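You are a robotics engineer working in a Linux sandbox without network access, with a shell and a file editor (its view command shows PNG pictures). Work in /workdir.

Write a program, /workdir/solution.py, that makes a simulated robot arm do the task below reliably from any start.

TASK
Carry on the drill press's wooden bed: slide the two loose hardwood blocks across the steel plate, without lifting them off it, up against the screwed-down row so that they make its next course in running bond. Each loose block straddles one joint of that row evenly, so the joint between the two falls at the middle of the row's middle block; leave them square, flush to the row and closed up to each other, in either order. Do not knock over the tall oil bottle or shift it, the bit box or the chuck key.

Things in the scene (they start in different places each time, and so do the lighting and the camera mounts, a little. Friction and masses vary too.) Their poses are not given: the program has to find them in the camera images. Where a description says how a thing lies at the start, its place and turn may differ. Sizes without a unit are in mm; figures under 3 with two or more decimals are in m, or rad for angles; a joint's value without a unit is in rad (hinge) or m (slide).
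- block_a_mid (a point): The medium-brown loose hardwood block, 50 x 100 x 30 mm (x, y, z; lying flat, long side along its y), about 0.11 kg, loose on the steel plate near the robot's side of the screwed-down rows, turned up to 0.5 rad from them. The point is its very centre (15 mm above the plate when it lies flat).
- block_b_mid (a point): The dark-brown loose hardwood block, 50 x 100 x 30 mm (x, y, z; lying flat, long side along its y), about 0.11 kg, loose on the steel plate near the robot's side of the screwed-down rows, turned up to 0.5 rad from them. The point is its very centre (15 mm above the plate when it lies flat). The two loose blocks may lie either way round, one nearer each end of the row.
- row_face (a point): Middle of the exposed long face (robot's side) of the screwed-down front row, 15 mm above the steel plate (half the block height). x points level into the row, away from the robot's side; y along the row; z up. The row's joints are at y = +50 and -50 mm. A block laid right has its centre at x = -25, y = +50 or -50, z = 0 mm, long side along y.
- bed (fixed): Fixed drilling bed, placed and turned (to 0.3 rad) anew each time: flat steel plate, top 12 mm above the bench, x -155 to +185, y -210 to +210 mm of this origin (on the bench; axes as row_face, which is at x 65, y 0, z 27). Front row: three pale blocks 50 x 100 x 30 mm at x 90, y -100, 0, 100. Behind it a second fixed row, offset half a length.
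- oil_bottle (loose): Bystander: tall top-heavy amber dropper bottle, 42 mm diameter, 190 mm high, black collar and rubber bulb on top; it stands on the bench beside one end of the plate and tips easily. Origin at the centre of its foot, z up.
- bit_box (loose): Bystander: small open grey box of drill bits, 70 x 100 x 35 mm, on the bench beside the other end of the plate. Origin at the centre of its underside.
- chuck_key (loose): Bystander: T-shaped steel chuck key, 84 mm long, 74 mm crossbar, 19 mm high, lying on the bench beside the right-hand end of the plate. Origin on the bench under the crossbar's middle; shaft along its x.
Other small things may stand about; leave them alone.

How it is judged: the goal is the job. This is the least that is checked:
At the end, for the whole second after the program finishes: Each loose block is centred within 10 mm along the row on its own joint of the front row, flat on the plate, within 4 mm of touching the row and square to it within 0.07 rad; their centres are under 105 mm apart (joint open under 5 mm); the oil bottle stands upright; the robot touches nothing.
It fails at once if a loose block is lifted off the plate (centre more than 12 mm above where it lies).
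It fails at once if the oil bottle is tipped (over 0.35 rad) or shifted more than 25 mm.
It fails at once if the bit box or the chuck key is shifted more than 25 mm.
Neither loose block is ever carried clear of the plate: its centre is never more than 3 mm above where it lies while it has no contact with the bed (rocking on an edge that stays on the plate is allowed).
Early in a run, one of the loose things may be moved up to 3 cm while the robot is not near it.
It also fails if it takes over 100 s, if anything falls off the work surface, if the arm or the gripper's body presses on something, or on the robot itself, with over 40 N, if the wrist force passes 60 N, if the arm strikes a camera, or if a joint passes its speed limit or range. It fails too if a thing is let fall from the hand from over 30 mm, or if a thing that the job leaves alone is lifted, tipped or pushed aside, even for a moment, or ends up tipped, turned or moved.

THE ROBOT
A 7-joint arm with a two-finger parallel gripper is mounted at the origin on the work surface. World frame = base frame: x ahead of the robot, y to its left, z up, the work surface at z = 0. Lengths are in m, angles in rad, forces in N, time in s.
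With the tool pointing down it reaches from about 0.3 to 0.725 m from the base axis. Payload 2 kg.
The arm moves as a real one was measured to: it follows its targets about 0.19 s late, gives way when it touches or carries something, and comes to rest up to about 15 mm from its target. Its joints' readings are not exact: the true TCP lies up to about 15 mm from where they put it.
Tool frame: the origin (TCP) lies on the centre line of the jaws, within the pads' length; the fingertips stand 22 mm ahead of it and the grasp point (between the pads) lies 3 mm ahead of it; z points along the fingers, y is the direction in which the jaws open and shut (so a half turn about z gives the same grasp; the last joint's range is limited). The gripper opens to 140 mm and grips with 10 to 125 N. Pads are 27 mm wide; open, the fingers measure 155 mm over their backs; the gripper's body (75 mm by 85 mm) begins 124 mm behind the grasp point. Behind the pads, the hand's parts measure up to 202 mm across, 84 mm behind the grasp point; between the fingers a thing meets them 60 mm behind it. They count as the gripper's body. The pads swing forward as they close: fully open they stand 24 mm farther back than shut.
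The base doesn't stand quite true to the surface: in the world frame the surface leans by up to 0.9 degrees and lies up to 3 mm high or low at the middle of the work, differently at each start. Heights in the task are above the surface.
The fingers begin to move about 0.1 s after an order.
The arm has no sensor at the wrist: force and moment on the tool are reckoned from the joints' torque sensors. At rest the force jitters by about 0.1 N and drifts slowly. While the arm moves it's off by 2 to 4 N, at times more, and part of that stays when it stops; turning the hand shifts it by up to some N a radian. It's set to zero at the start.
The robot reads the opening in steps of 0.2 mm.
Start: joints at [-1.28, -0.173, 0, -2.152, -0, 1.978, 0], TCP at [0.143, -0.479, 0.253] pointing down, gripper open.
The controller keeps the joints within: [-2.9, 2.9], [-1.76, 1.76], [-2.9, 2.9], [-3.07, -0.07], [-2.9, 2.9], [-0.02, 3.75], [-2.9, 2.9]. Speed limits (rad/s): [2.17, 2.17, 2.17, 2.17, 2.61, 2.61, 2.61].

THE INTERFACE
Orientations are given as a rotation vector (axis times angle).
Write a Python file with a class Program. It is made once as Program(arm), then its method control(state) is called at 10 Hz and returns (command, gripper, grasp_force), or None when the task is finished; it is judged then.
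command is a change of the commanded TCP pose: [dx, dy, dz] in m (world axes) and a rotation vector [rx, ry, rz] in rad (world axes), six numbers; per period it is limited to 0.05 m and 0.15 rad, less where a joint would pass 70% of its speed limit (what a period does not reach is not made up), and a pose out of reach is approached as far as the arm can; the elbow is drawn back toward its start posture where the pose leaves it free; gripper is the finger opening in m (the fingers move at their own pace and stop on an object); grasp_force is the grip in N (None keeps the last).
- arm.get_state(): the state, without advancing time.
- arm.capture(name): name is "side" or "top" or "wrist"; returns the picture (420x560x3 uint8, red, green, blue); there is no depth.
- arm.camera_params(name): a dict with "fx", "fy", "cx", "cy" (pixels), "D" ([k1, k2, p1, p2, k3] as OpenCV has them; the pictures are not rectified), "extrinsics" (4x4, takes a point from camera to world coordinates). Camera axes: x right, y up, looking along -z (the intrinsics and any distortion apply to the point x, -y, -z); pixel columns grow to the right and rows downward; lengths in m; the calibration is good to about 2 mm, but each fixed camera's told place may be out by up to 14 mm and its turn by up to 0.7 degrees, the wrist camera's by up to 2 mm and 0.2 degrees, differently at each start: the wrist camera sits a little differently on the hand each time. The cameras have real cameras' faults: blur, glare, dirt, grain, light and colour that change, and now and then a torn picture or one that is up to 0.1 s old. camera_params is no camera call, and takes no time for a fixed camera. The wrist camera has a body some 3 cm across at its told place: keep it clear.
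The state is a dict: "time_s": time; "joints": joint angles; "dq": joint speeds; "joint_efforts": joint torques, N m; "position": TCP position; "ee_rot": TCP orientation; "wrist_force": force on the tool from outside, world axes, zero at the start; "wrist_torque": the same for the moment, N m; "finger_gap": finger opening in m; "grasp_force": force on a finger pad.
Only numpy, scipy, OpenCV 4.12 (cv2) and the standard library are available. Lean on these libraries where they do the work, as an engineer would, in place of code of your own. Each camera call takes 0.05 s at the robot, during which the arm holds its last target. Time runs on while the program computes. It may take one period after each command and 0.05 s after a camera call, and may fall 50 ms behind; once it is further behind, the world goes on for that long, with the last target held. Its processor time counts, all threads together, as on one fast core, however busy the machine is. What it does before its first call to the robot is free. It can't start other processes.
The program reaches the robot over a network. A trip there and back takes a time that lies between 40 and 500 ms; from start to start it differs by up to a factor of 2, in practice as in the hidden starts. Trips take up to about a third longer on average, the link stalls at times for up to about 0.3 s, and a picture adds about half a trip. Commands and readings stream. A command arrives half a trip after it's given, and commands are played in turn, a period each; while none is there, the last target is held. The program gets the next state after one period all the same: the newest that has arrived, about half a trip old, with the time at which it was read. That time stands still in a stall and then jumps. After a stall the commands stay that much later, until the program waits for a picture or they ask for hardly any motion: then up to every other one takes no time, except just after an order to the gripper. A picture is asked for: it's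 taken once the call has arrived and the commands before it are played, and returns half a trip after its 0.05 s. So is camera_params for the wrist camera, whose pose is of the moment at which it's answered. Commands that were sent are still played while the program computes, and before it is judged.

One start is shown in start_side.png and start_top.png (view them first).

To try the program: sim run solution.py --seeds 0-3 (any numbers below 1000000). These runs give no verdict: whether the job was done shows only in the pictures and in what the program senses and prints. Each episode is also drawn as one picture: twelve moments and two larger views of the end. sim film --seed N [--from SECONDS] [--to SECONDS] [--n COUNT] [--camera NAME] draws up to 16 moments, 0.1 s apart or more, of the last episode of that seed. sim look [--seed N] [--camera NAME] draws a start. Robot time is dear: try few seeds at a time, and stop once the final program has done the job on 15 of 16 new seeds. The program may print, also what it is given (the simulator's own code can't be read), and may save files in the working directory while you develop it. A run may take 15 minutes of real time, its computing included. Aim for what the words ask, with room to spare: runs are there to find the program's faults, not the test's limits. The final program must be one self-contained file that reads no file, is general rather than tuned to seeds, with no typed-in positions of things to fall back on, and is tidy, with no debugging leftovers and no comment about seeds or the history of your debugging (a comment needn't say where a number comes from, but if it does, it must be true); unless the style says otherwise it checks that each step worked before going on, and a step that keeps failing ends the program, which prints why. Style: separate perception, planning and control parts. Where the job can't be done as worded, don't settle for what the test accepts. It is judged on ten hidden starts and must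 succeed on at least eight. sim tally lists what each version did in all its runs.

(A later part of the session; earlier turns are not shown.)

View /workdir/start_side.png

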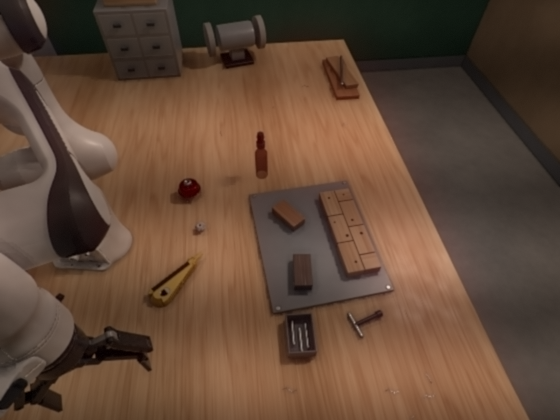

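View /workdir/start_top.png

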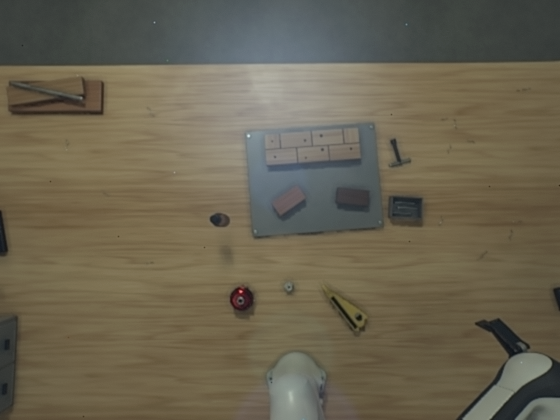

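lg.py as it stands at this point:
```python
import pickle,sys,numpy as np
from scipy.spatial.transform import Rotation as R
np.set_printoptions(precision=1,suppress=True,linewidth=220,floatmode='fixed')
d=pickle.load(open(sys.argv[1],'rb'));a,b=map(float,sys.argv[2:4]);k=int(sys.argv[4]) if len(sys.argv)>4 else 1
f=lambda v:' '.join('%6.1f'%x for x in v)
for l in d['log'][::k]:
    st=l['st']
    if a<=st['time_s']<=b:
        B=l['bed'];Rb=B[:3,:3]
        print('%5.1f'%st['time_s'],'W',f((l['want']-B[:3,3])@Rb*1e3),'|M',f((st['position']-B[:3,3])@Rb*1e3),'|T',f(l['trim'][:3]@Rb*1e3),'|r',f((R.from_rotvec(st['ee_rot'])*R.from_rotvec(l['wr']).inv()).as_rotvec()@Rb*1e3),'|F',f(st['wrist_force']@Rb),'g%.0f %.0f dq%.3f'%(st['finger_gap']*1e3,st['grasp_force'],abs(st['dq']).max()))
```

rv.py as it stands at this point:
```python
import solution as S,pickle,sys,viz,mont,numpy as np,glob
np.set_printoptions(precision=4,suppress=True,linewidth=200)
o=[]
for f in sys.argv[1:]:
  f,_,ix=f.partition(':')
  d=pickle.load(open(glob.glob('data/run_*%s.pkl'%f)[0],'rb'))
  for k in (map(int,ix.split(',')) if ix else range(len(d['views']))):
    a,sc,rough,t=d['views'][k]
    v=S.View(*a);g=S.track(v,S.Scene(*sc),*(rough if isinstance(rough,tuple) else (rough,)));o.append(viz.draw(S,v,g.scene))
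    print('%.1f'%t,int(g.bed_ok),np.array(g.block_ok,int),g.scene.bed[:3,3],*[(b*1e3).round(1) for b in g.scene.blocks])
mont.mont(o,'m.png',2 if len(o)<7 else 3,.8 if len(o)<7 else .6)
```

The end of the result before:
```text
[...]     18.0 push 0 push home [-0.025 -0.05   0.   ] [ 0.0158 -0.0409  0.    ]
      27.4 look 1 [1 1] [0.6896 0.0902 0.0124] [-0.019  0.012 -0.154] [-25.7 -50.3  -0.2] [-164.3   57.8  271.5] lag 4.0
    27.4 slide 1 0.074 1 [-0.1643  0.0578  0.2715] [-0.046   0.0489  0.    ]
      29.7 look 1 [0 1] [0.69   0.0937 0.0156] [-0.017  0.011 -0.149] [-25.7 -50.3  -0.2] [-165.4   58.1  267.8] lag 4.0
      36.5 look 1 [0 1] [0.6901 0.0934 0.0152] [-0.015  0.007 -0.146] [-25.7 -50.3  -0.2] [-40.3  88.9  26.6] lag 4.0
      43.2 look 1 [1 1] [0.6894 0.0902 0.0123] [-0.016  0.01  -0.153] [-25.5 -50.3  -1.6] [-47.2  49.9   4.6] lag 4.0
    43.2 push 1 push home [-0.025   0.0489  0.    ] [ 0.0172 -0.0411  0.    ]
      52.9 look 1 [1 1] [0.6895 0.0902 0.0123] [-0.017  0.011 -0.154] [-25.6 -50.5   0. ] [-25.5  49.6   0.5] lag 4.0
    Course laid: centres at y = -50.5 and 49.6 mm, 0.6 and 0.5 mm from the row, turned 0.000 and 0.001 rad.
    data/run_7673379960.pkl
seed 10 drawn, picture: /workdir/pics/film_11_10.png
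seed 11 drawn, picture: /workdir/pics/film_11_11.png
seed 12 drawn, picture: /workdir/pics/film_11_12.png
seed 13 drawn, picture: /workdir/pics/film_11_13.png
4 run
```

```bash
cd /workdir; python3 lg.py data/run_7678375547.pkl 32 35.5;  python3 lg.py data/run_7680050518.pkl 33 36; python3 rv.py 1009:8,10,2,6 5547:0,2
```

View /workdir/m.png

```text
 32.0 W -106.0 -106.4   47.1 |M -107.5 -106.5   63.5 |T    0.1    2.6    3.1 |r    2.6    5.1   -0.8 |F   -0.4    0.4    0.0 g74 0 dq0.029
 32.2 W -106.1 -106.2   41.2 |M -106.7 -106.5   63.4 |T   -0.1    2.5    3.0 |r    2.8    1.9   -0.8 |F   -0.6    0.3    0.2 g74 0 dq0.061
 32.3 W -106.1 -106.0   36.0 |M -106.7 -106.3   62.1 |T   -0.0    2.3    3.0 |r    3.0   -1.3   -0.5 |F   -0.6   -0.1    0.2 g74 0 dq0.098
 32.4 W -106.1 -105.9   32.4 |M -107.7 -105.9   59.0 |T    0.6    2.1    3.1 |r    3.3   -3.5    0.1 |F   -0.9   -0.3    0.5 g74 0 dq0.121
 32.5 W -106.1 -105.9   31.0 |M -108.6 -105.7   54.7 |T    1.4    1.9    3.3 |r    3.3   -3.5    0.6 |F   -1.3   -0.3    0.6 g74 0 dq0.130
 32.6 W -106.1 -105.9   31.0 |M -109.5 -105.5   48.4 |T    2.2    1.8    3.2 |r    3.3   -2.0    0.9 |F   -1.7   -0.5    1.4 g74 0 dq0.124
 32.6 W -106.1 -105.9   31.0 |M -109.8 -105.4   44.0 |T    2.8    1.8    3.0 |r    3.2   -0.5    1.0 |F   -1.6   -0.3    1.4 g74 0 dq0.119
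 32.7 W -106.1 -105.9   31.0 |M -109.8 -105.4   42.3 |T    3.1    1.8    3.0 |r    3.1    0.1    1.0 |F   -1.7   -0.2    1.4 g74 0 dq0.117
 32.9 W -106.1 -105.9   31.0 |M -109.5 -105.5   35.2 |T    3.2    1.8    3.1 |r    3.0    1.9    0.8 |F   -1.6   -0.4    1.7 g74 0 dq0.043
 33.0 W -106.1 -105.9   31.0 |M -109.3 -105.6   34.2 |T    3.4    1.8    2.9 |r    3.0    1.4    0.7 |F   -1.7   -0.4    1.9 g74 0 dq0.017
 33.1 W -106.1 -105.9   31.0 |M -108.9 -105.6   34.2 |T    3.7    1.7    2.4 |r    3.1    0.4    0.7 |F   -1.8   -0.4    1.6 g74 0 dq0.014
 33.2 W -106.1 -105.9   31.0 |M -108.7 -105.5   34.3 |T    4.1    1.6    1.5 |r    3.1   -0.3    0.8 |F   -1.8   -0.6    1.6 g74 0 dq0.004
 33.3 W -106.1 -105.9   31.0 |M -108.5 -105.4   34.3 |T    4.5    1.5    0.9 |r    3.2   -0.7    0.9 |F   -2.0   -0.7    1.7 g74 0 dq0.004
 33.4 W -106.1 -105.9   31.0 |M -108.5 -105.3   34.3 |T    4.9    1.4    0.5 |r    3.3   -0.8    1.0 |F   -2.3   -0.5    1.7 g74 0 dq0.003
 33.5 W -106.1 -105.9   31.0 |M -108.5 -105.3   34.3 |T    5.1    1.3    0.2 |r    3.4   -0.8    1.1 |F   -2.4   -0.7    1.8 g74 0 dq0.003
 33.6 W -106.1 -105.9   31.0 |M -108.5 -105.3   34.2 |T    5.4    1.3    0.0 |r    3.4   -1.0    1.1 |F   -2.1   -0.6    1.5 g74 0 dq0.009
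 33.7 W -106.1 -105.9   31.0 |M -108.3 -105.3   33.7 |T    5.6    1.2   -0.1 |r    3.4   -1.1    1.1 |F   -1.7   -0.6    1.6 g74 0 dq0.015
 33.8 W -106.1 -105.9   31.0 |M -108.3 -105.3   33.1 |T    5.8    1.1   -0.3 |r    3.4   -1.0    1.1 |F   -1.5   -0.6    1.5 g74 0 dq0.016
 33.9 W -106.1 -105.9   31.0 |M -108.3 -105.3   32.4 |T    6.1    1.1   -2.0 |r    3.5   -0.9    1.0 |F   -1.3   -0.8    1.5 g74 0 dq0.011
 34.0 W -106.1 -105.9   31.0 |M -108.3 -105.3   32.0 |T    6.5    1.0   -3.2 |r    3.5   -0.7    0.9 |F   -1.3   -0.7    1.8 g74 0 dq0.009
 34.1 W -106.1 -105.9   31.0 |M -108.3 -105.3   31.7 |T    6.8    0.9   -4.0 |r    3.5   -0.6    1.0 |F   -1.3   -0.9    1.8 g74 0 dq0.004
 34.1 W -106.1 -105.9   31.0 |M -108.3 -105.3   31.5 |T    7.1    0.8   -4.6 |r    3.5   -0.5    1.0 |F   -1.4   -1.1    2.1 g74 0 dq0.004
 34.3 W -104.9 -105.4   31.0 |M -107.6 -105.1   31.3 |T    7.1    0.8   -4.6 |r    3.6   -2.2    8.9 |F   -7.7   -0.9   31.2 g48 37 dq0.112
 34.4 W -104.9 -105.4   31.0 |M -106.3 -105.1   31.7 |T    7.1    0.8   -4.6 |r    3.7   -4.3    9.1 |F   -1.1   -1.0    0.7 g48 42 dq0.038
 34.5 W -104.9 -105.4   31.0 |M -106.0 -105.0   31.6 |T    7.1    0.8   -4.6 |r    3.7   -4.9    9.1 |F   -1.4   -1.3    4.6 g48 42 dq0.003
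 34.6 W -104.9 -105.4   31.0 |M -106.0 -105.0   31.5 |T    7.1    0.8   -4.6 |r    3.7   -4.8    9.1 |F   -1.4   -1.3    1.7 g50 0 dq0.014
 34.7 W -104.9 -105.4   33.5 |M -106.3 -105.1   30.1 |T    7.1    0.6   -1.1 |r    3.6   -3.3    9.0 |F   -1.1   -1.3    1.4 g64 0 dq0.042
 34.8 W -104.9 -105.4   40.1 |M -106.7 -105.1   28.1 |T    7.3    0.4   -1.3 |r    3.5   -1.3    8.9 |F   -0.6   -0.7    1.4 g64 0 dq0.037
 34.9 W -104.9 -105.4   49.1 |M -106.7 -105.2   26.9 |T    7.4    0.3   -1.1 |r    3.5   -0.3    8.9 |F   -0.5   -1.1    1.6 g64 0 dq0.021
 35.0 W -104.9 -105.4   58.9 |M -106.6 -105.2   26.6 |T    7.9    0.4   -0.8 |r    3.4   -0.0    8.9 |F   -0.8   -0.7    1.7 g64 0 dq0.008
 35.1 W -104.9 -105.4   67.9 |M -104.8 -105.1   27.8 |T    7.6    0.5   -1.0 |r    3.5   -3.0    8.9 |F   -1.5   -0.8    0.7 g64 0 dq0.046
 35.2 W -104.9 -105.4   74.4 |M -101.7 -105.0   29.9 |T    6.3    0.5   -1.9 |r    3.6   -8.5    9.0 |F   -1.9   -0.8    0.0 g64 0 dq0.067
 35.3 W -104.9 -105.4   77.0 |M  -98.1 -104.9   34.4 |T    4.2    0.3   -1.5 |r    3.7  -13.7    9.1 |F   -1.0   -0.9   -0.6 g64 0 dq0.134
 35.4 W -102.6 -103.3   77.7 |M  -96.8 -104.9   40.0 |T    2.4    0.2   -1.4 |r    3.6  -14.1   18.2 |F   -1.6   -0.2   -0.9 g64 0 dq0.201
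 35.5 W  -96.3  -97.6   79.7 |M  -95.7 -104.9   48.9 |T    1.0    0.0   -1.2 |r    3.5  -14.4   43.0 |F   -1.2   -0.9   -0.7 g64 0 dq0.227
 33.0 W -124.4 -129.6   63.3 |M -125.6 -128.6   65.8 |T    2.9   -2.3   -0.6 |r    4.1    0.0    1.4 |F   -1.1    1.9    0.6 g74 0 dq0.022
 33.1 W -124.4 -129.5   61.9 |M -125.6 -128.7   65.6 |T    3.0   -2.4   -0.8 |r    3.8    0.2    1.5 |F   -0.9    2.0    0.9 g74 0 dq0.022
 33.2 W -124.4 -129.4   58.3 |M -125.5 -128.8   65.4 |T    3.1   -2.5   -1.0 |r    3.2   -0.1    1.3 |F   -0.9    1.8    0.8 g74 0 dq0.021
 33.3 W -124.4 -129.2   53.1 |M -125.3 -129.0   65.1 |T    3.0   -2.4   -1.1 |r    2.5   -0.5    0.7 |F   -0.9    1.9    0.6 g74 0 dq0.020
 33.4 W -124.4 -129.0   47.1 |M -125.2 -129.2   64.6 |T    3.1   -2.4   -1.1 |r    1.9   -0.7    0.3 |F   -1.2    1.9    1.2 g74 0 dq0.019
 33.5 W -124.5 -128.7   41.2 |M -124.9 -129.3   63.7 |T    3.1   -2.5   -0.9 |r    1.3   -1.2   -0.0 |F   -1.2    1.8    1.0 g74 0 dq0.045
 33.6 W -124.5 -128.5   36.0 |M -124.6 -129.3   61.8 |T    3.1   -2.5   -0.7 |r    0.9   -1.8   -0.2 |F   -0.8    1.7    0.5 g74 0 dq0.084
 33.7 W -124.5 -128.4   32.4 |M -124.6 -129.2   57.6 |T    3.1   -2.5   -0.9 |r    0.6   -2.2   -0.2 |F   -0.8    2.0    1.0 g74 0 dq0.127
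 33.8 W -124.5 -128.3   31.0 |M -124.8 -129.1   52.2 |T    3.3   -2.5   -1.1 |r    0.2   -1.9   -0.1 |F   -0.3    1.8    1.1 g74 0 dq0.148
 33.9 W -124.5 -128.3   31.0 |M -125.1 -129.0   47.2 |T    3.4   -2.5   -1.1 |r   -0.2   -1.2   -0.1 |F   -0.6    2.0    1.6 g74 0 dq0.148
 34.0 W -124.5 -128.3   31.0 |M -125.3 -128.8   40.2 |T    3.6   -2.4   -1.1 |r   -0.7    0.1   -0.2 |F   -0.2    1.6    1.6 g74 0 dq0.128
 34.1 W -124.5 -128.3   31.0 |M -125.4 -128.8   35.3 |T    3.7   -2.3   -1.0 |r   -1.1    1.2   -0.3 |F   -0.4    2.0    1.2 g74 0 dq0.102
 34.2 W -124.5 -128.3   31.0 |M -125.3 -128.7   32.2 |T    3.8   -2.3   -0.9 |r   -1.3    2.2   -0.3 |F   -0.9    1.8    1.2 g74 0 dq0.064
 34.3 W -124.5 -128.3   31.0 |M -125.3 -128.6   30.5 |T    3.9   -2.3   -0.7 |r   -1.3    2.7   -0.1 |F   -1.4    1.9    1.1 g74 0 dq0.021
 34.4 W -124.5 -128.3   31.0 |M -125.2 -128.6   30.2 |T    3.9   -2.3   -3.2 |r   -1.3    2.5   -0.1 |F   -1.3    1.6    1.2 g74 0 dq0.013
 34.5 W -124.5 -128.3   31.0 |M -124.9 -128.5   30.3 |T    3.8   -2.3   -4.6 |r   -1.1    1.3   -0.1 |F   -1.3    1.6    1.3 g74 0 dq0.012
 34.6 W -124.5 -128.3   31.0 |M -124.6 -128.5   30.3 |T    3.8   -2.2   -5.4 |r   -1.0    0.7   -0.1 |F   -1.2    1.7    1.0 g74 0 dq0.012
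 34.7 W -124.5 -128.3   31.0 |M -124.5 -128.5   30.4 |T    3.8   -2.2   -5.9 |r   -1.0    0.2   -0.1 |F   -1.2    1.6    0.6 g70 0 dq0.011
 34.8 W -123.9 -128.0   31.0 |M -124.1 -128.5   30.4 |T    3.8   -2.2   -5.9 |r   -1.0   -0.9   -5.6 |F   -9.1    1.0   36.0 g48 37 dq0.148
 34.9 W -123.9 -128.0   31.0 |M -123.2 -128.6   30.6 |T    3.8   -2.2   -5.9 |r   -1.2   -3.5   -5.7 |F   -3.4    1.8    4.6 g48 42 dq0.033
 35.0 W -123.9 -128.0   31.0 |M -123.2 -128.6   30.6 |T    3.8   -2.2   -5.9 |r   -1.1   -3.6   -5.7 |F   -2.0    1.3    4.7 g48 42 dq0.010
 35.1 W -123.9 -128.0   31.0 |M -123.2 -128.6   30.6 |T    3.8   -2.2   -5.9 |r   -1.1   -3.6   -5.8 |F   -1.2    1.6    0.3 g49 24 dq0.011
 35.2 W -123.9 -128.0   33.5 |M -123.6 -128.3   28.9 |T    3.6   -2.1   -1.2 |r   -1.0   -2.1   -5.2 |F   -1.2    1.1    1.2 g64 0 dq0.041
 35.3 W -123.9 -128.0   40.1 |M -123.9 -128.0   27.3 |T    3.7   -2.1   -1.5 |r   -1.0   -0.7   -4.6 |F   -0.9    0.8    0.7 g64 0 dq0.030
 35.4 W -123.9 -128.0   49.1 |M -124.0 -127.9   26.4 |T    3.7   -2.2   -1.5 |r   -1.0    0.1   -4.3 |F   -0.9    1.1    0.8 g64 0 dq0.012
 35.5 W -123.9 -128.0   58.9 |M -124.1 -127.9   26.2 |T    3.8   -2.2   -1.3 |r   -0.9    0.2   -4.2 |F   -1.3    1.0    0.8 g64 0 dq0.007
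 35.6 W -123.9 -128.0   67.9 |M -124.0 -127.8   26.4 |T    3.8   -2.3   -1.3 |r   -0.8   -0.1   -4.0 |F   -1.1    1.3    0.6 g64 0 dq0.014
 35.7 W -123.9 -128.0   74.4 |M -122.8 -127.6   28.3 |T    3.4   -2.4   -2.0 |r   -0.7   -4.0   -3.8 |F   -1.5    1.6    0.2 g64 0 dq0.065
 35.8 W -123.9 -128.0   77.0 |M -120.5 -127.5   33.2 |T    2.3   -2.4   -1.8 |r   -0.7  -10.8   -3.5 |F   -0.8    1.5   -1.0 g64 0 dq0.135
 35.9 W -122.0 -126.1   77.5 |M -119.1 -127.4   42.1 |T    1.1   -2.5   -1.7 |r   -0.5  -14.1  -15.8 |F   -1.4    1.5   -1.7 g64 0 dq0.221
50.8 1 [0 1] [ 0.5804 -0.1293  0.0107] [-23.5 -50.4   5. ] [-24.9  50.1  -4.7]
53.1 1 [0 1] [ 0.58   -0.1329  0.0106] [-23.5 -50.4   5. ] [-26.1  50.6  -7.6]
11.0 1 [1 0] [ 0.5806 -0.1266  0.0077] [-45.1 -82.8 -17.5] [-106.7   78.8 -617.8]
35.1 1 [0 1] [ 0.5819 -0.1261  0.0109] [-25.1 -50.2  -4.6] [-43.4  85.3 -34.6]
4.3 1 [1 0] [ 0.6351 -0.0339  0.0125] [-106.  -106.9  397.9] [-53.8  88.6 -30.8]
12.1 1 [0 1] [ 0.639  -0.0242  0.0133] [-106.  -106.9  397.9] [-51.6  83.3  -8.9]
```

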